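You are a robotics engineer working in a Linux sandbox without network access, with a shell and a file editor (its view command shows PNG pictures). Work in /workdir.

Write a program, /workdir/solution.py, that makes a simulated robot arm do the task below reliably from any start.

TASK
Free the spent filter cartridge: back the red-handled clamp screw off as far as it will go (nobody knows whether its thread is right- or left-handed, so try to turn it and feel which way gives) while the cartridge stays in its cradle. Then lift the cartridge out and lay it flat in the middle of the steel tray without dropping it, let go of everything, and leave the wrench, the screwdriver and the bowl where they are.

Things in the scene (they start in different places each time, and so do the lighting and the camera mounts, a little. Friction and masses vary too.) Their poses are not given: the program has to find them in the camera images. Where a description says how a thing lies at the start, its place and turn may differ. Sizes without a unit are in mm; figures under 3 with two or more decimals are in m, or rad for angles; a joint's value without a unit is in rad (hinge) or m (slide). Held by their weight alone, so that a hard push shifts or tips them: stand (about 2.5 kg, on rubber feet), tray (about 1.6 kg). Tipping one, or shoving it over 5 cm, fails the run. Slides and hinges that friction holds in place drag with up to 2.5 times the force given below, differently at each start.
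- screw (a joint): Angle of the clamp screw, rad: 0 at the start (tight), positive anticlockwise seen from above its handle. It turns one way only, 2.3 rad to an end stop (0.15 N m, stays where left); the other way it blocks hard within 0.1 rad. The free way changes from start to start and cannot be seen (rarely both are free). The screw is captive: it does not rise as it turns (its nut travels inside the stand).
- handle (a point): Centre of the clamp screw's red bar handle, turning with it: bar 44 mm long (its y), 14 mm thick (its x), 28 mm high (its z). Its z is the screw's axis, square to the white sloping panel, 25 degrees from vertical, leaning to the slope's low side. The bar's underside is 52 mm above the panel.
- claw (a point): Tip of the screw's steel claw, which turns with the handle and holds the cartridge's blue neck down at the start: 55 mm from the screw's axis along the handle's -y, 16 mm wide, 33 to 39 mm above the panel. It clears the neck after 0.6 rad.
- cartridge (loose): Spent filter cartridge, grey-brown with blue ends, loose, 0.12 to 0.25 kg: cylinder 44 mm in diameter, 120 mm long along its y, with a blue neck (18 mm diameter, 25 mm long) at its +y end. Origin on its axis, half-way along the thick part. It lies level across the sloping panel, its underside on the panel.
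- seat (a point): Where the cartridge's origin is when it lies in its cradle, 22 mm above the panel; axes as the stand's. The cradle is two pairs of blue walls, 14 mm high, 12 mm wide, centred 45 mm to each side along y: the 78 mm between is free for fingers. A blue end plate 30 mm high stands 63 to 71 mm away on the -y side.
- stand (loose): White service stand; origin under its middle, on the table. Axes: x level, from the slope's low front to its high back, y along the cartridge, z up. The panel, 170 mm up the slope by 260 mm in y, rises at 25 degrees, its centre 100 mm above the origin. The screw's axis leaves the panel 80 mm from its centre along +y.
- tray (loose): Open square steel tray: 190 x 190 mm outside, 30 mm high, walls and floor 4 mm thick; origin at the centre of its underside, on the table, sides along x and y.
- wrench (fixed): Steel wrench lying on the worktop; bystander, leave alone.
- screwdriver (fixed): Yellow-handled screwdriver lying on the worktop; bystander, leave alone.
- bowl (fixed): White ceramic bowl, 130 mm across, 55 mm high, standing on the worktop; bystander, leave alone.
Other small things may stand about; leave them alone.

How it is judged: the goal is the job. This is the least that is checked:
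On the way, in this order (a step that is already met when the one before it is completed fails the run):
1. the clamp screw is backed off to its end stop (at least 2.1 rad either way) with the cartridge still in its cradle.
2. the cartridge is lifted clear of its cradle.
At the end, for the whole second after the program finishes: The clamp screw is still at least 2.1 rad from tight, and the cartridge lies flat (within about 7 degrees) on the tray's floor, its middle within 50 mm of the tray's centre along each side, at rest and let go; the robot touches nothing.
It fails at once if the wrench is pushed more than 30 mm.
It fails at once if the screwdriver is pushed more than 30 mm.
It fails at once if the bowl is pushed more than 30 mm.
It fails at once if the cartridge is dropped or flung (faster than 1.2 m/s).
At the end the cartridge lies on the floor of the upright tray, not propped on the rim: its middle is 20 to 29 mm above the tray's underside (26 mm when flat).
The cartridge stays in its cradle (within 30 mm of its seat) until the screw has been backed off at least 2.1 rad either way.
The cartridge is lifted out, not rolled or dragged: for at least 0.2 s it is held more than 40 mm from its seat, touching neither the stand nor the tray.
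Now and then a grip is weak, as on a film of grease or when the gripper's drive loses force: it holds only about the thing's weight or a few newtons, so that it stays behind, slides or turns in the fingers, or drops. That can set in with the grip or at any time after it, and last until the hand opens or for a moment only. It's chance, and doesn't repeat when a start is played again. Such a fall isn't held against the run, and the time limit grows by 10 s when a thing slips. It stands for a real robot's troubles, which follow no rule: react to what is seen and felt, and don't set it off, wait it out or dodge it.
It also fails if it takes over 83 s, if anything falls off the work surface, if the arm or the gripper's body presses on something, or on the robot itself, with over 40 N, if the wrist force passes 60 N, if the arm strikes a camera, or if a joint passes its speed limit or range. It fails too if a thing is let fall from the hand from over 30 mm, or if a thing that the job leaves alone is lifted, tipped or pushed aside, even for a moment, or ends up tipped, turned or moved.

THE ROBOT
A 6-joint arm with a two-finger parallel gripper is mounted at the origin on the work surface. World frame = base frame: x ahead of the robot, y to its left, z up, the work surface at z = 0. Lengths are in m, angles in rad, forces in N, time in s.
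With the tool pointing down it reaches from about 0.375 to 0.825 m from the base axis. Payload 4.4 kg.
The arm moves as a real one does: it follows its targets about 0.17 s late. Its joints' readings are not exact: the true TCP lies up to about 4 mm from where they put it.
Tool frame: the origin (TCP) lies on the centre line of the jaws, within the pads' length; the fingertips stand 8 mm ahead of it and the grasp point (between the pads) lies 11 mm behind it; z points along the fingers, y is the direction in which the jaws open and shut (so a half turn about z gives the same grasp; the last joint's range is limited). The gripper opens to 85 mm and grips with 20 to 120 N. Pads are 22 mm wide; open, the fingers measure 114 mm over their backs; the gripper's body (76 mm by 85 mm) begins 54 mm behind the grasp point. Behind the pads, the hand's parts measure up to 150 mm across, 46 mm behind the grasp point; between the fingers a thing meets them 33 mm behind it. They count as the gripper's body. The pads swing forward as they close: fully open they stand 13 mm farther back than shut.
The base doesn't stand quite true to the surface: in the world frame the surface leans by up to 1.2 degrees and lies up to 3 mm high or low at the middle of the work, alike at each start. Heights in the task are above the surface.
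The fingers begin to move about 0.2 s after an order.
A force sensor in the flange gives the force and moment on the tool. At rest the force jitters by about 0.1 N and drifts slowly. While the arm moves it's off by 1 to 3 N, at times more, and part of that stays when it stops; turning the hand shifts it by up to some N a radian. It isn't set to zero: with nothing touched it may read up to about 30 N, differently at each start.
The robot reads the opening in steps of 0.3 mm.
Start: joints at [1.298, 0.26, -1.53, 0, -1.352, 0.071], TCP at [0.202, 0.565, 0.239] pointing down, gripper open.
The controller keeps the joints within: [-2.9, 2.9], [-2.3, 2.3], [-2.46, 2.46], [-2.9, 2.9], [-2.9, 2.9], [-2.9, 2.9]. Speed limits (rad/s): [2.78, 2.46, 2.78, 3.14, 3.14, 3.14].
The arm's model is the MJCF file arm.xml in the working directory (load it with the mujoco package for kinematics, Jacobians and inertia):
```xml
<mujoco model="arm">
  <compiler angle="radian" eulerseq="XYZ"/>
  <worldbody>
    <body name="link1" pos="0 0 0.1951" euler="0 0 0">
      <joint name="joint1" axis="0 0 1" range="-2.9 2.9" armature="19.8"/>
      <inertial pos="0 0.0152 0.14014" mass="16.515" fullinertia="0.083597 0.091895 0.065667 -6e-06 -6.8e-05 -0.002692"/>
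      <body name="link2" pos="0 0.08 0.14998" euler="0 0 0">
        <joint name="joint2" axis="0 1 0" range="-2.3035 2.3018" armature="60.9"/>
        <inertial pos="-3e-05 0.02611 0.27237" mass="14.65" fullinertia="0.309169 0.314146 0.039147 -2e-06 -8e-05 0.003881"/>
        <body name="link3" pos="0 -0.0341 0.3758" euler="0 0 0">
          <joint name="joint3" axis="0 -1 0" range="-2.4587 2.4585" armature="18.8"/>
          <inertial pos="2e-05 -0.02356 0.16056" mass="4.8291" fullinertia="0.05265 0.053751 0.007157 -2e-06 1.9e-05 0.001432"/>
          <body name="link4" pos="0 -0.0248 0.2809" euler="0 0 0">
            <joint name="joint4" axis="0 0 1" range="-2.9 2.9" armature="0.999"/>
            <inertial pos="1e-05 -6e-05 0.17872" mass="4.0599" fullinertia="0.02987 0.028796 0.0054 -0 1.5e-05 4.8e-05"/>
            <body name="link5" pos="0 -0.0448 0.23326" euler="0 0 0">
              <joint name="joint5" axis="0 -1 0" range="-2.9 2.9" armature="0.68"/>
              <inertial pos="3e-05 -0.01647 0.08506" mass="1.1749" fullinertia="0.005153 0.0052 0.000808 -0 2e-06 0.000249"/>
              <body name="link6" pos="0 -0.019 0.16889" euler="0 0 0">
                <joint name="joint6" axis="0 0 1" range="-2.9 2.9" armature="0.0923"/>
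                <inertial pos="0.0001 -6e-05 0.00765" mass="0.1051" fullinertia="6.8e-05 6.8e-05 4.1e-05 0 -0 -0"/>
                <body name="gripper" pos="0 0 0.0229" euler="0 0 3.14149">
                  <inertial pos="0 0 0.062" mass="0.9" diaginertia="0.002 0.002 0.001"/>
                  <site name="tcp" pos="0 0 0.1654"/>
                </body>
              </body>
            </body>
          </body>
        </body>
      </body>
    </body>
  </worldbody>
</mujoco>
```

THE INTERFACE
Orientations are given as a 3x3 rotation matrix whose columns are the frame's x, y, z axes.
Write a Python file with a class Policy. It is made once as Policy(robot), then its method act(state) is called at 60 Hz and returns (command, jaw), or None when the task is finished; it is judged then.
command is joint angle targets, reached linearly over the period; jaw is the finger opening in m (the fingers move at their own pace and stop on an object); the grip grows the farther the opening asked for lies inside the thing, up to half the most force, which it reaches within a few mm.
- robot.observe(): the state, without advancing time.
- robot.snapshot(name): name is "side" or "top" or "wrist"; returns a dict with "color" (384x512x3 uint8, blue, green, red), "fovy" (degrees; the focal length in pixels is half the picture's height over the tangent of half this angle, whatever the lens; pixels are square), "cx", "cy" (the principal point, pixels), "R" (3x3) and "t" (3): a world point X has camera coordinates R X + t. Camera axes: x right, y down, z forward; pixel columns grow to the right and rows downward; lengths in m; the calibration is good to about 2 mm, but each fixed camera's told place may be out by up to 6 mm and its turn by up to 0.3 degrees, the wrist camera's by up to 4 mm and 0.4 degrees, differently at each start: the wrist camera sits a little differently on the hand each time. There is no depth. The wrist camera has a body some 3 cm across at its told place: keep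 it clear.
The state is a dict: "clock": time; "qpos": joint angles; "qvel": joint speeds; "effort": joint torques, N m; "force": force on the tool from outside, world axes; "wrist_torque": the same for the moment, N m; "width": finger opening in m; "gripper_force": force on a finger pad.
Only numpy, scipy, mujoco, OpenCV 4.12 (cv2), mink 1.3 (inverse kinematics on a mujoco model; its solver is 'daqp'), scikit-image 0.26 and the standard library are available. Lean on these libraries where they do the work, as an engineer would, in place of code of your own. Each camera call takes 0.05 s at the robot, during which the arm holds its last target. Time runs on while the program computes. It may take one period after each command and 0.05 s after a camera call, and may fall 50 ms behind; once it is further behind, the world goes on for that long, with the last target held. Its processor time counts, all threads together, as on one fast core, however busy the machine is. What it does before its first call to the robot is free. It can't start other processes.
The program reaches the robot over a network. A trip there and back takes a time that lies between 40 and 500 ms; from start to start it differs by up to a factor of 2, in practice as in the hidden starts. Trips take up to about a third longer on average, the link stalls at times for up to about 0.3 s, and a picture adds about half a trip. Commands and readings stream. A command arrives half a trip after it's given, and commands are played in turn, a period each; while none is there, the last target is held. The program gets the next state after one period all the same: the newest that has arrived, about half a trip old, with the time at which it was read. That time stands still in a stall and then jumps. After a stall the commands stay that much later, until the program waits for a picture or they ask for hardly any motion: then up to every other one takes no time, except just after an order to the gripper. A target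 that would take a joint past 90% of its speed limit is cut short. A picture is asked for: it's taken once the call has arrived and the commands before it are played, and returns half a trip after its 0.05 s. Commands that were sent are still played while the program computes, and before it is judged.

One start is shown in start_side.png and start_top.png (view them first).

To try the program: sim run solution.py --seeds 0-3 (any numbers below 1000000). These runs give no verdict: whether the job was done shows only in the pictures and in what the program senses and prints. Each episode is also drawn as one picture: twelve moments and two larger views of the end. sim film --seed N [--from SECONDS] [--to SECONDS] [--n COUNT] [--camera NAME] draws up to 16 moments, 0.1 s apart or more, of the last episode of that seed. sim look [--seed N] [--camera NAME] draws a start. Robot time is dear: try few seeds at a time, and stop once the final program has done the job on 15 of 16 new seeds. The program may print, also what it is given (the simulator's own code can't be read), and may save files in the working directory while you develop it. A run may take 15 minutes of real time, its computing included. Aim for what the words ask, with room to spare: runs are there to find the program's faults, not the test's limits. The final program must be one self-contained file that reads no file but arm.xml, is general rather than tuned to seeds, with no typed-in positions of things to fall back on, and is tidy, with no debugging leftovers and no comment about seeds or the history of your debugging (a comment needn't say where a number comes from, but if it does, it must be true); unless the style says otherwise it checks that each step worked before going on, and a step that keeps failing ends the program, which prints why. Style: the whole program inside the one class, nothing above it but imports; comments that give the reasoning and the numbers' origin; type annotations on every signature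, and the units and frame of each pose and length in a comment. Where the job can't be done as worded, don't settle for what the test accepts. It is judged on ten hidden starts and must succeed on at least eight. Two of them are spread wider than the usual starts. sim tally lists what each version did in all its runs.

View /workdir/start_side.png

View /workdir/start_top.png

```bash
cd /workdir; ls -la; cat arm.xml; sim --help; sim run --help; sim look --help; sim film --help; nproc; python -V
```

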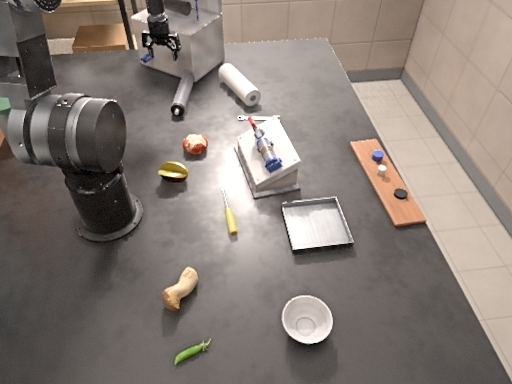

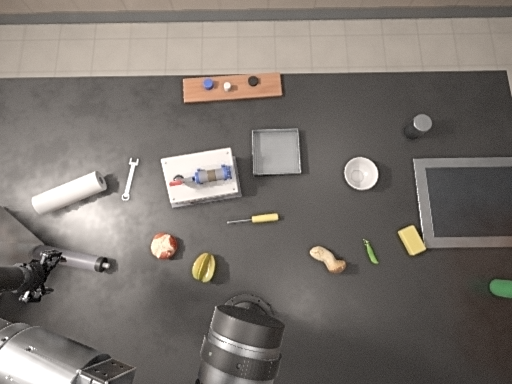

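```text
total 532
drwxr-xr-x  3 agent agent   4096 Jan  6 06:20 .
drwxr-xr-x 23 root  root    4096 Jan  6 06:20 ..
-rw-r--r--  1 agent agent   2074 Jan  1  1970 arm.xml
drwxr-xr-x  2 agent agent   4096 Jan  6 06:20 pics
-rw-r--r--  1 agent agent 259479 Jan  1  1970 start_side.png
-rw-r--r--  1 agent agent 264893 Jan  1  1970 start_top.png
<mujoco model="arm">
  <compiler angle="radian" eulerseq="XYZ"/>
  <worldbody>
    <body name="link1" pos="0 0 0.1951" euler="0 0 0">
      <joint name="joint1" axis="0 0 1" range="-2.9 2.9" armature="19.8"/>
      <inertial pos="0 0.0152 0.14014" mass="16.515" fullinertia="0.083597 0.091895 0.065667 -6e-06 -6.8e-05 -0.002692"/>
      <body name="link2" pos="0 0.08 0.14998" euler="0 0 0">
        <joint name="joint2" axis="0 1 0" range="-2.3035 2.3018" armature="60.9"/>
        <inertial pos="-3e-05 0.02611 0.27237" mass="14.65" fullinertia="0.309169 0.314146 0.039147 -2e-06 -8e-05 0.003881"/>
        <body name="link3" pos="0 -0.0341 0.3758" euler="0 0 0">
          <joint name="joint3" axis="0 -1 0" range="-2.4587 2.4585" armature="18.8"/>
          <inertial pos="2e-05 -0.02356 0.16056" mass="4.8291" fullinertia="0.05265 0.053751 0.007157 -2e-06 1.9e-05 0.001432"/>
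          <body name="link4" pos="0 -0.0248 0.2809" euler="0 0 0">
            <joint name="joint4" axis="0 0 1" range="-2.9 2.9" armature="0.999"/>
            <inertial pos="1e-05 -6e-05 0.17872" mass="4.0599" fullinertia="0.02987 0.028796 0.0054 -0 1.5e-05 4.8e-05"/>
            <body name="link5" pos="0 -0.0448 0.23326" euler="0 0 0">
              <joint name="joint5" axis="0 -1 0" range="-2.9 2.9" armature="0.68"/>
              <inertial pos="3e-05 -0.01647 0.08506" mass="1.1749" fullinertia="0.005153 0.0052 0.000808 -0 2e-06 0.000249"/>
              <body name="link6" pos="0 -0.019 0.16889" euler="0 0 0">
                <joint name="joint6" axis="0 0 1" range="-2.9 2.9" armature="0.0923"/>
                <inertial pos="0.0001 -6e-05 0.00765" mass="0.1051" fullinertia="6.8e-05 6.8e-05 4.1e-05 0 -0 -0"/>
                <body name="gripper" pos="0 0 0.0229" euler="0 0 3.14149">
                  <inertial pos="0 0 0.062" mass="0.9" diaginertia="0.002 0.002 0.001"/>
                  <site name="tcp" pos="0 0 0.1654"/>
                </body>
              </body>
            </body>
          </body>
        </body>
      </body>
    </body>
  </worldbody>
</mujoco>usage: sim [-h] {run,look,film,tally} ...

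positional arguments:
  {run,look,film,tally}

options:
  -h, --help            show this help message and exit
usage: sim run [-h] [--seeds SEEDS] [--film] program

positional arguments:
  program

options:
  -h, --help     show this help message and exit
  --seeds SEEDS
  --film
usage: sim look [-h] [--seed SEED] [--camera CAMERA]

options:
  -h, --help       show this help message and exit
  --seed SEED
  --camera CAMERA
usage: sim film [-h] [--seed SEED] [--from START] [--to STOP] [--n N]
                [--camera CAMERA]

options:
  -h, --help       show this help message and exit
  --seed SEED
  --from START
  --to STOP
  --n N
  --camera CAMERA
4
Python 3.13.15
```

```bash
cd /workdir; for s in 0 1 2 3 4 5; do sim look --seed $s; done; sim look --seed 0 --camera wrist; ls pics; sim tally
```

```text
picture: /workdir/pics/look_1.png
picture: /workdir/pics/look_2.png
picture: /workdir/pics/look_3.png
picture: /workdir/pics/look_4.png
picture: /workdir/pics/look_5.png
picture: /workdir/pics/look_6.png
picture: /workdir/pics/look_7.png
look_1.png
look_2.png
look_3.png
look_4.png
look_5.png
look_6.png
look_7.png
no runs yet
```

View /workdir/pics/look_1.png

View /workdir/pics/look_7.png

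```bash
cd /workdir; python -c "
import cv2
for i in range(1,8): print(cv2.imread(f'pics/look_{i}.png').shape)"
```

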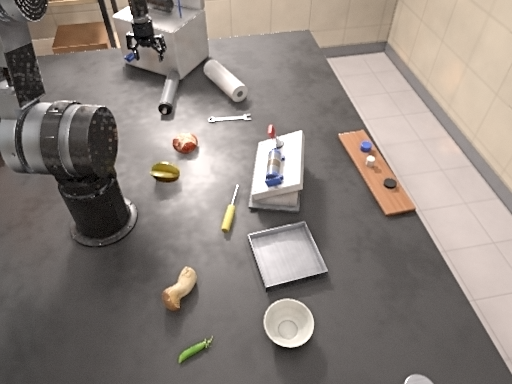

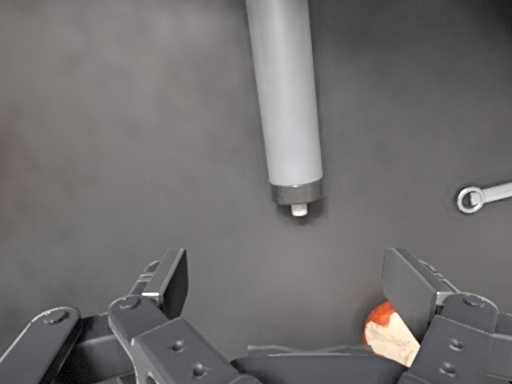

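```text
(384, 512, 3)
(384, 512, 3)
(384, 512, 3)
(384, 512, 3)
(384, 512, 3)
(384, 512, 3)
(384, 512, 3)
```

```bash
cd /workdir; for s in 0 1 2 3 4 5 6 7 8 9 10 11; do sim look --seed $s --camera top; done >/dev/null; python -c "
import cv2,numpy as np
ims=[cv2.imread(f'pics/look_{i}.png') for i in range(8,20)]
cv2.imwrite('m.png',np.vstack([np.hstack(ims[r*4:r*4+4]) for r in range(3)]))"
```

View /workdir/m.png

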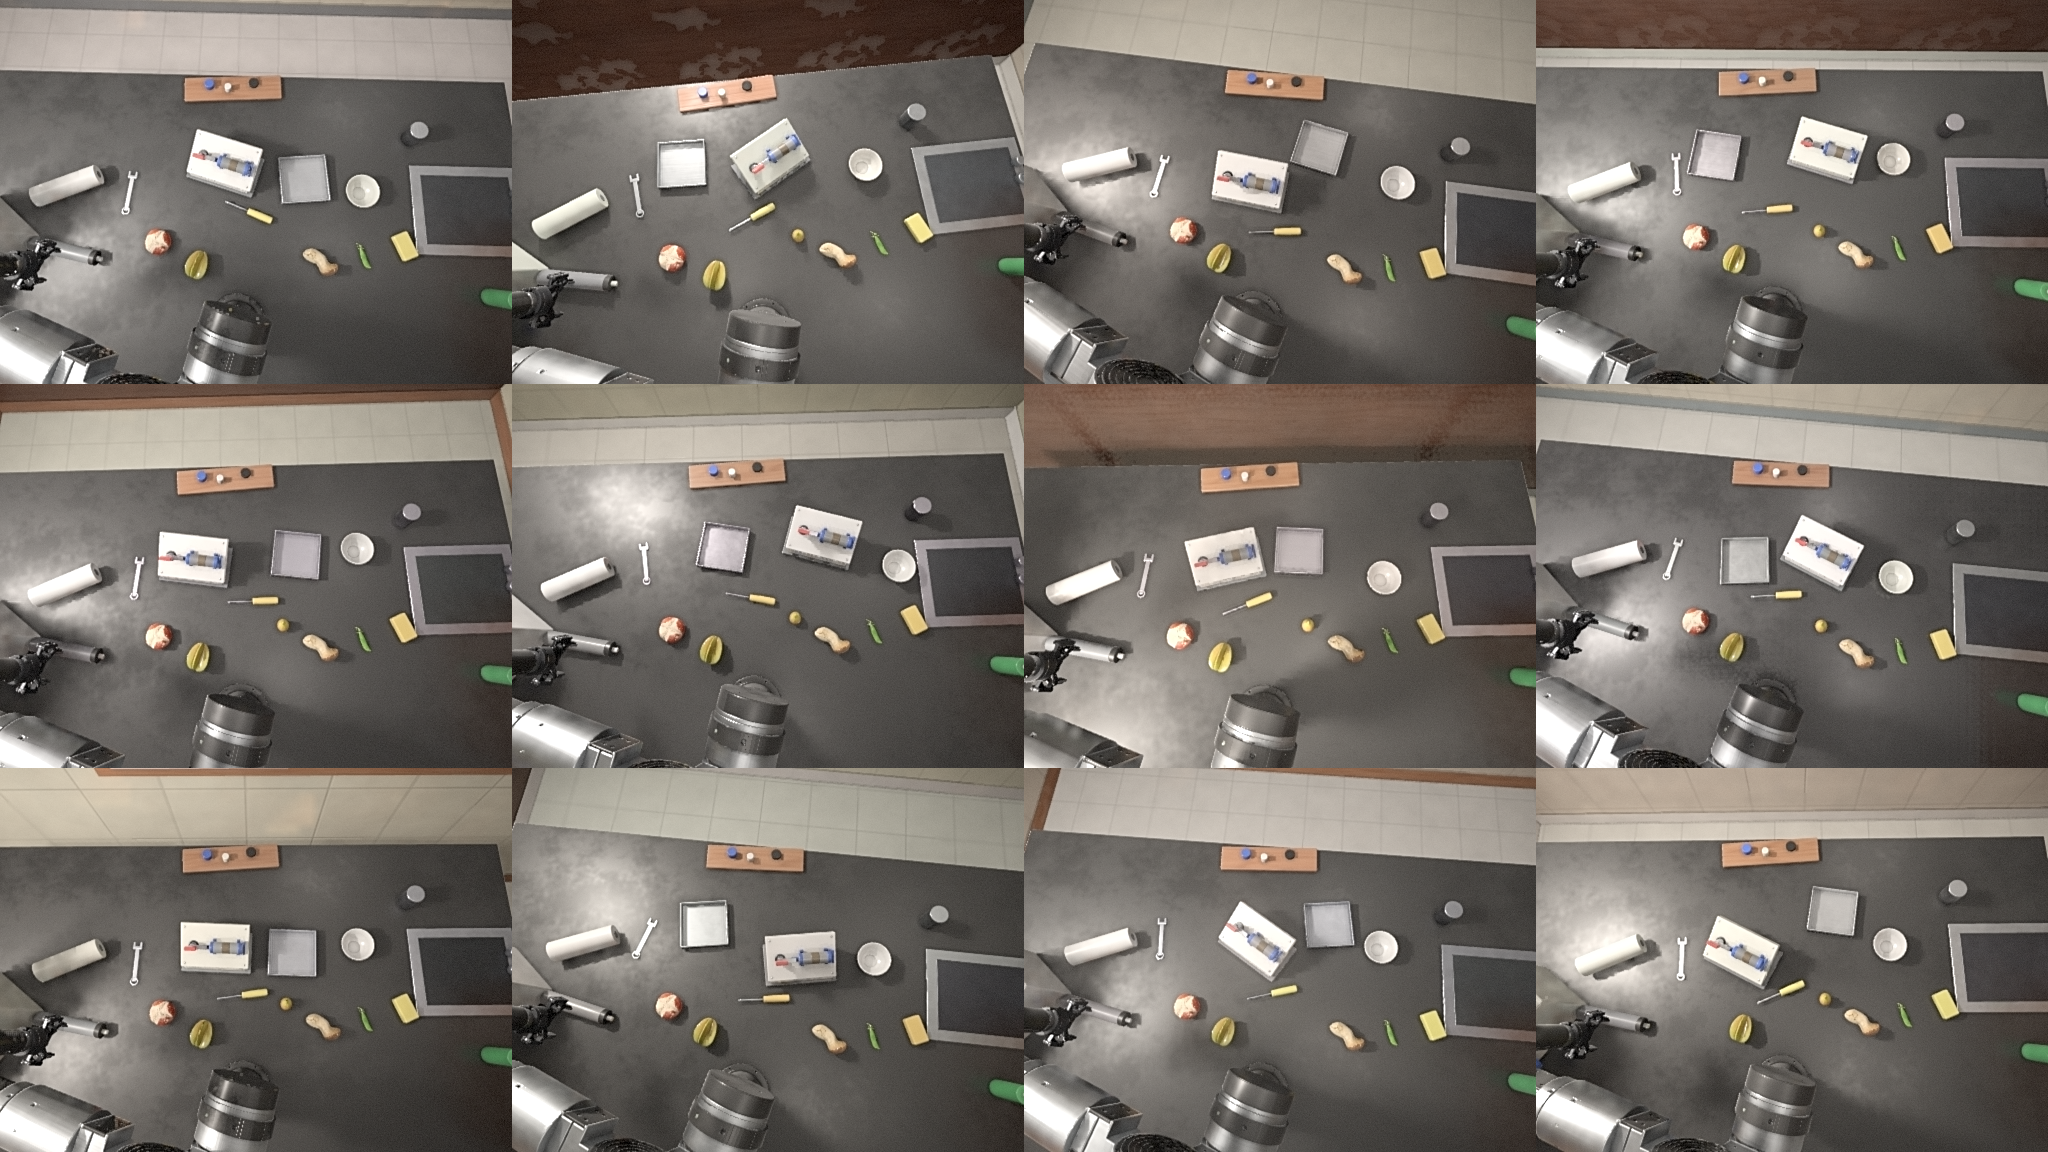

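```bash
cd /workdir; mkdir -p data dev; cat > dev/probe0.py <<'E'
import numpy as np, pickle, mujoco, time, os, glob
class Policy:
    def __init__(s, robot):
        s.r=robot; s.n=0
        s.m=mujoco.MjModel.from_xml_path('arm.xml'); s.d=mujoco.MjData(s.m)
    def act(s, st):
        np.set_printoptions(precision=4,suppress=True)
        out={'st':st}
        print(st)
        for c in ['top','side','wrist']:
            out[c]=s.r.snapshot(c); print(c,s.r.observe()['clock'],{k:v for k,v in out[c].items() if k!='color'}, 'pos',-np.array(out[c]['R']).T@out[c]['t'])
        s.d.qpos[:]=st['qpos']; mujoco.mj_kinematics(s.m,s.d)
        R=s.d.site_xmat[0].reshape(3,3); p=s.d.site_xpos[0]
        w=out['wrist']; print('tcp',p,R); print('cam in tool',R.T@(-w['R'].T@w['t']-p), R.T@w['R'].T)
        pickle.dump(out,open(f'data/s0_{time.time_ns()}.pkl','wb'))
        return None
E
sim run dev/probe0.py --seeds 0-1; ls data pics
```

```text
seed 0: ran (1.69 s)
  peaks (forces smoothed over 0.04 s; joint_speed as a share of its limit): {'wrist_N': 0.04, 'joint_speed': 0.0}
  printed:
    {'clock': 0.0, 'qpos': array([ 1.2982,  0.2605, -1.5304,  0.0001, -1.3517,  0.0713]), 'qvel': array([ 0.0013, -0.0006, -0.0023, -0.0017, -0.0021,  0.0001]), 'effort': array([  0.5292, -57.3951,  46.4584,  -1.3589,  -0.0609,   0.0251]), 'force': array([  8.2375,  15.3701, -25.7155]), 'wrist_torque': array([ 0.3789, -0.4826, -0.1665]), 'gripper_force': 0.0, 'width': 0.085536}
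    top 0.1083 {'fovy': 63.03510941446226, 'cx': 253.5143676724314, 'cy': 188.65984228781275, 'R': array([[ 0.0217, -0.9997, -0.0105],
           [-0.9733, -0.0187, -0.2287],
           [ 0.2284,  0.0152, -0.9734]]), 't': array([-0.0643,  0.5007,  1.1605])} pos [ 0.2237 -0.0726  1.2435]
    side 0.2417 {'fovy': 50.75023511268535, 'cx': 253.23690979408377, 'cy': 187.19070541731068, 'R': array([[ 0.9829, -0.1839, -0.0063],
           [-0.1383, -0.716 , -0.6842],
           [ 0.1213,  0.6734, -0.7292]]), 't': array([-0.4905,  0.1071,  1.3392])} pos [ 0.3344 -0.9153  1.0468]
    wrist 0.3667 {'fovy': 61.27259388564121, 'cx': 254.19403398640182, 'cy': 193.24118157551945, 'R': array([[ 0.9416, -0.3367, -0.0003],
           [-0.3248, -0.9086,  0.2624],
           [-0.0886, -0.247 , -0.965 ]]), 't': array([0.0123, 0.5447, 0.5345])} pos [0.2127 0.6311 0.3728]
    tcp [0.2021 0.5646 0.2387] [[ 0.3371  0.9415 -0.0004]
     [ 0.9415 -0.3371 -0.001 ]
     [-0.0011 -0.     -1.    ]]
    cam in tool [ 0.066  -0.0125 -0.1342] [[ 0.0004 -0.9652 -0.2614]
     [ 1.      0.0004 -0.0002]
     [ 0.0003 -0.2614  0.9652]]
seed 1: ran (1.77 s)
  peaks (forces smoothed over 0.04 s; joint_speed as a share of its limit): {'wrist_N': 0.04, 'joint_speed': 0.0}
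  printed:
    {'clock': 0.0, 'qpos': array([ 1.2982,  0.2605, -1.5304,  0.0001, -1.3517,  0.0713]), 'qvel': array([-0.0005,  0.0006, -0.0019, -0.0008,  0.0029,  0.0024]), 'effort': array([  0.5427, -57.4772,  46.4894,  -1.3496,   0.0083,   0.0584]), 'force': array([  2.1611, -14.9825,  -6.64  ]), 'wrist_torque': array([-0.16  ,  0.0581, -0.1744]), 'gripper_force': 0.0, 'width': 0.085536}
    top 0.125 {'fovy': 63.03510941446226, 'cx': 253.5143676724314, 'cy': 188.65984228781275, 'R': array([[-0.1096, -0.9938, -0.0165],
           [-0.9658,  0.1104, -0.2345],
           [ 0.2348, -0.0098, -0.972 ]]), 't': array([-0.0067,  0.5086,  1.1385])} pos [ 0.2232 -0.0516  1.2257]
    side 0.275 {'fovy': 50.75023511268535, 'cx': 253.23690979408377, 'cy': 187.19070541731068, 'R': array([[ 0.9899, -0.1419, -0.0004],
           [-0.1028, -0.7154, -0.6911],
           [ 0.0978,  0.6841, -0.7228]]), 't': array([-0.4772,  0.1001,  1.3472])} pos [ 0.3509 -0.9178  1.0427]
    wrist 0.4333 {'fovy': 61.27259388564121, 'cx': 254.19403398640182, 'cy': 193.24118157551945, 'R': array([[ 0.9416, -0.3367, -0.0003],
           [-0.3248, -0.9086,  0.2624],
           [-0.0886, -0.247 , -0.965 ]]), 't': array([0.0123, 0.5447, 0.5345])} pos [0.2127 0.6311 0.3728]
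    tcp [0.2021 0.5646 0.2387] [[ 0.3371  0.9415 -0.0004]
     [ 0.9415 -0.3371 -0.001 ]
     [-0.0011  0.     -1.    ]]
    cam in tool [ 0.066  -0.0125 -0.1342] [[ 0.0004 -0.9652 -0.2614]
     [ 1.      0.0005 -0.0002]
     [ 0.0003 -0.2614  0.9652]]
2 run
data:
s0_1799216687225914031.pkl
s0_1799216687420530819.pkl

pics:
look_1.png
look_10.png
look_11.png
look_12.png
look_13.png
look_14.png
look_15.png
look_16.png
look_17.png
look_18.png
look_19.png
look_2.png
look_3.png
look_4.png
look_5.png
look_6.png
look_7.png
look_8.png
look_9.png
```

```bash
cd /workdir; python -c "
import cv2,numpy as np,pickle,glob
ims=[]
for f in sorted(glob.glob('data/s0*')):
    d=pickle.load(open(f,'rb'))
    ims.append(np.hstack([cv2.resize(d['top']['color'][100:230,130:350],None,fx=4,fy=4,interpolation=cv2.INTER_CUBIC),cv2.resize(d['side']['color'][100:300,180:380],(520,520),interpolation=cv2.INTER_CUBIC)]))
cv2.imwrite('m.png',np.vstack(ims))"
```

View /workdir/m.png

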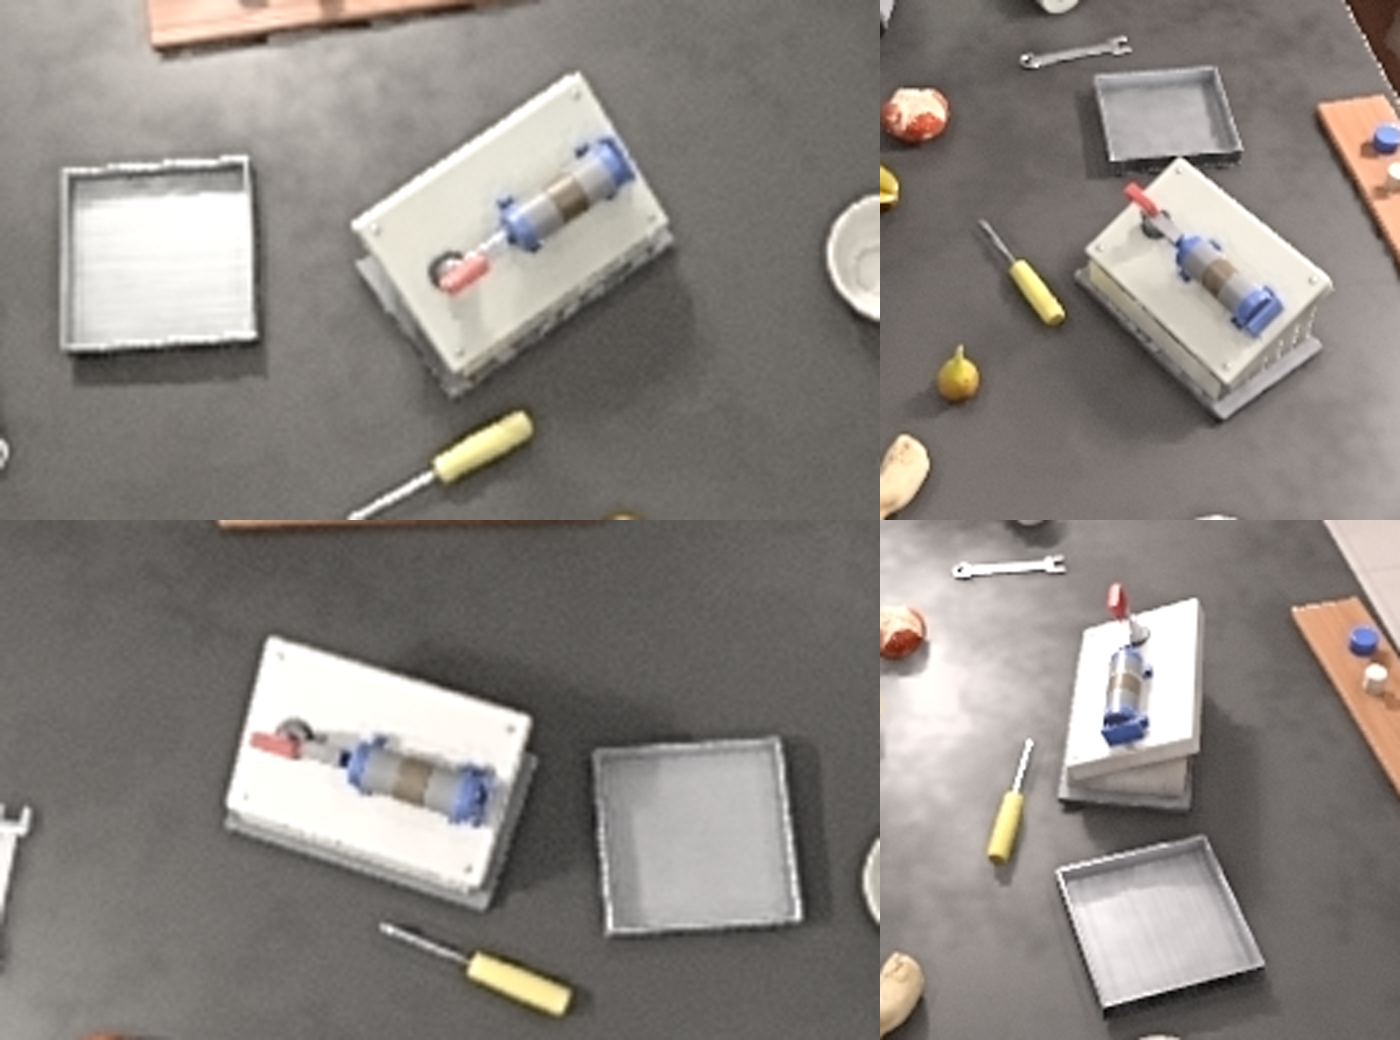

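```bash
cd /workdir; cat > dev/probe1.py <<'E'
import numpy as np, pickle, mujoco, time, cv2, mink
from scipy.spatial.transform import Rotation as Rot
from scipy import ndimage
def Rz(a): return Rot.from_euler('z',a).as_matrix()
RP=Rot.from_euler('y',-np.radians(25)).as_matrix()
def K(s): 
    f=192/np.tan(np.radians(s['fovy'])/2); return f
def proj(s,X):
    c=X@s['R'].T+s['t']; return c[...,:2]/c[...,2:]*K(s)+[s['cx'],s['cy']]
def back(s,uv,z):
    d=s['R'].T@np.array([(uv[0]-s['cx'])/K(s),(uv[1]-s['cy'])/K(s),1]); o=-s['R'].T@s['t']; return o+d*(z-o[2])/d[2]
def samp(im,uv): return ndimage.map_coordinates(im,[uv[...,1],uv[...,0]],order=1)
def rough(s):
    b,g,r=np.moveaxis(s['color'].astype(np.float32),2,0)
    red=r-np.maximum(g,b); blue=np.clip((b-np.maximum(r,g))/30,0,1); white=np.clip((np.minimum(np.minimum(r,g),b)-110)/50,0,1)
    n,lab,stt,cen=cv2.connectedComponentsWithStats((red>40).astype(np.uint8))
    best=(-1,)
    H=np.array([0,.08,.066])
    B=np.array([[0,.01,.04],[0,-.098,.04]]); W=np.array([[x,y,0] for x in(-.06,.06) for y in np.linspace(-.1,.1,5)])
    for i in range(1,n):
        if not 8<stt[i,4]<200: continue
        h=back(s,cen[i],.165)
        for yaw in np.arange(-np.pi,np.pi,.03):
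            R=Rz(yaw)@RP
            sc=samp(blue,proj(s,h+(B-H)@R.T)).mean()*samp(white,proj(s,h+(W-H)@R.T)).mean()
            if sc>best[0]-1e-6:
                if sc>best[0]+1e-6: ys=[]
                ys.append(yaw); best=(sc,h)
    yaw=np.mean(ys);R=Rz(yaw)@RP; p=best[1]-R@H;p[2]=.1
    return best[0],yaw,R,p
class Policy:
    def __init__(s, robot):
        s.r=robot
        s.m=mujoco.MjModel.from_xml_path('arm.xml'); s.c=mink.Configuration(s.m)
        s.task=mink.FrameTask('tcp','site',1,1,lm_damping=1e-3); s.g=s.run(); s.jaw=.085; s.log=[]
    def ik(s,R,p,q):
        s.c.update(q); s.task.set_target(mink.SE3.from_rotation_and_translation(mink.SO3.from_matrix(R),p))
        for i in range(50):
            v=mink.solve_ik(s.c,[s.task],1,'daqp',damping=1e-6); v*=min(1,.4/np.abs(v).max()); s.c.integrate_inplace(v,1)
            if np.abs(v).max()<1e-5: break
        return s.c.q.copy()
    def act(s,st):
        s.st=st; s.log.append((st,getattr(s,'q',None)))
        return next(s.g,None)
    def go(s,q):
        q0=s.q.copy(); n=int(60*max(.6,np.abs(q-q0).max()*1.875/1.6))
        for i in range(1,n+1):
            u=i/n; s.q=q0+(q-q0)*u**3*(10-15*u+6*u*u); yield s.q,s.jaw
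        for i in range(36): yield s.q,s.jaw
    def run(s):
        s.q=s.st['qpos'].copy(); out={'top':s.r.snapshot('top'),'side':s.r.snapshot('side'),'w':[]}
        sc,yaw,R,p=rough(out['top']); print(sc,yaw,p); out['rough']=(R,p)
        D=np.diag([1.,-1,-1])
        q=s.q.copy()
        yield from s.go(s.ik(D@Rz(-1.2),np.array([.2,.55,.36]),q))
        a=np.arctan2(p[1],p[0]); q=np.array([a,0,-1.6,0,-1.3,0])
        h=p+R@[0,.08,.066]
        for Rt,pt in [(Rz(a)@D,p+[-.03,0,.22]),(R@Rz(np.pi/2)@D,p+R@[0,0.02,.19]),(R@Rz(np.pi/2)@D,p+R@[0,0.08,.12]),(R@D,p+R@[0,0.06,.13]),(R@Rz(-np.pi/2)@D,p+R@[0,0.08,.12]),(R@Rz(-np.pi/2)@D,p+R@[0,0.0,.19])]:
            qq=s.ik(Rt,pt,q); print(qq.round(2))
            yield from s.go(qq)
            w=s.r.snapshot('wrist'); w['q']=s.r.observe()['qpos']; w['qc']=qq; out['w'].append(w)
        out['log']=s.log
        pickle.dump(out,open(f'data/s1_{yaw:.2f}_{p[0]:.3f}.pkl','wb'))
E
cd dev; python -c "
import probe1,pickle,glob
for f in sorted(glob.glob('../data/s0*')):
    print(probe1.rough(pickle.load(open(f,'rb'))['top']))
"; cd ..; sim run dev/probe1.py --seeds 0-2
```

```text
(np.float32(1.0), np.float64(0.5484073464101828), array([[ 0.7734031 , -0.52132879, -0.36064379],
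       [ 0.47248434,  0.8533559 , -0.22032307],
       [ 0.42261826,  0.        ,  0.90630779]]), array([ 0.62180697, -0.09795538,  0.1       ]))
(np.float32(1.0), np.float64(-0.2765926535898118), array([[ 0.87186038,  0.2730794 , -0.40655517],
       [-0.24749399,  0.9619915 ,  0.11540834],
       [ 0.42261826,  0.        ,  0.90630779]]), array([0.60071118, 0.06255859, 0.1       ]))
seed 0: ran (14.25 s)
  peaks (forces smoothed over 0.04 s; joint_speed as a share of its limit): {'wrist_N': 2.15, 'joint_speed': 0.57}
  printed:
    1.0 -0.2765926535898118 [0.60071118 0.06255859 0.1       ]
    [ 0.18  0.16 -1.49  0.   -1.5   0.08]
    [ 0.46 -0.25 -2.09 -0.34 -1.   -0.7 ]
    [ 0.51 -0.03 -2.02 -0.4  -0.87 -0.57]
    [ 0.48 -0.08 -2.05 -0.39 -0.88  0.96]
    [ 0.51 -0.03 -2.02 -0.4  -0.87  2.57]
    [ 0.42 -0.29 -2.11 -0.33 -1.    2.4 ]
seed 1: ran (17.11 s, 0.13 s of it while the program computed)
  peaks (forces smoothed over 0.04 s; joint_speed as a share of its limit): {'wrist_N': 1.95, 'joint_speed': 0.57}
  printed:
    1.0 0.5484073464101828 [ 0.62180697 -0.09795538  0.1       ]
    [-0.09  0.23 -1.41  0.   -1.5   0.06]
    [-0.37 -0.11 -1.87  0.38 -1.13 -2.61]
    [-0.23 -0.14 -2.03  0.37 -0.96 -2.52]
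    [-0.27 -0.11 -1.99  0.38 -0.99 -0.98]
    [-0.23 -0.14 -2.03  0.37 -0.96  0.62]
    [-0.4  -0.06 -1.83  0.39 -1.14  0.5 ]
seed 2: ran (14.32 s)
  peaks (forces smoothed over 0.04 s; joint_speed as a share of its limit): {'wrist_N': 2.3, 'joint_speed': 0.57}
  printed:
    1.0 -0.03659265358981334 [0.50865293 0.08439107 0.1       ]
    [ 0.26 -0.08 -1.73  0.   -1.49  0.1 ]
    [ 0.52 -0.6  -2.32 -0.26 -1.06 -0.93]
    [ 0.62 -0.37 -2.3  -0.34 -0.88 -0.74]
    [ 0.58 -0.42 -2.32 -0.32 -0.91  0.77]
    [ 0.62 -0.37 -2.3  -0.34 -0.88  2.4 ]
    [ 0.46 -0.63 -2.33 -0.23 -1.06  2.15]
seed 0 drawn, picture: /workdir/pics/film_5_0.png
seed 1 drawn, picture: /workdir/pics/film_5_1.png
seed 2 drawn, picture: /workdir/pics/film_5_2.png
3 run
```

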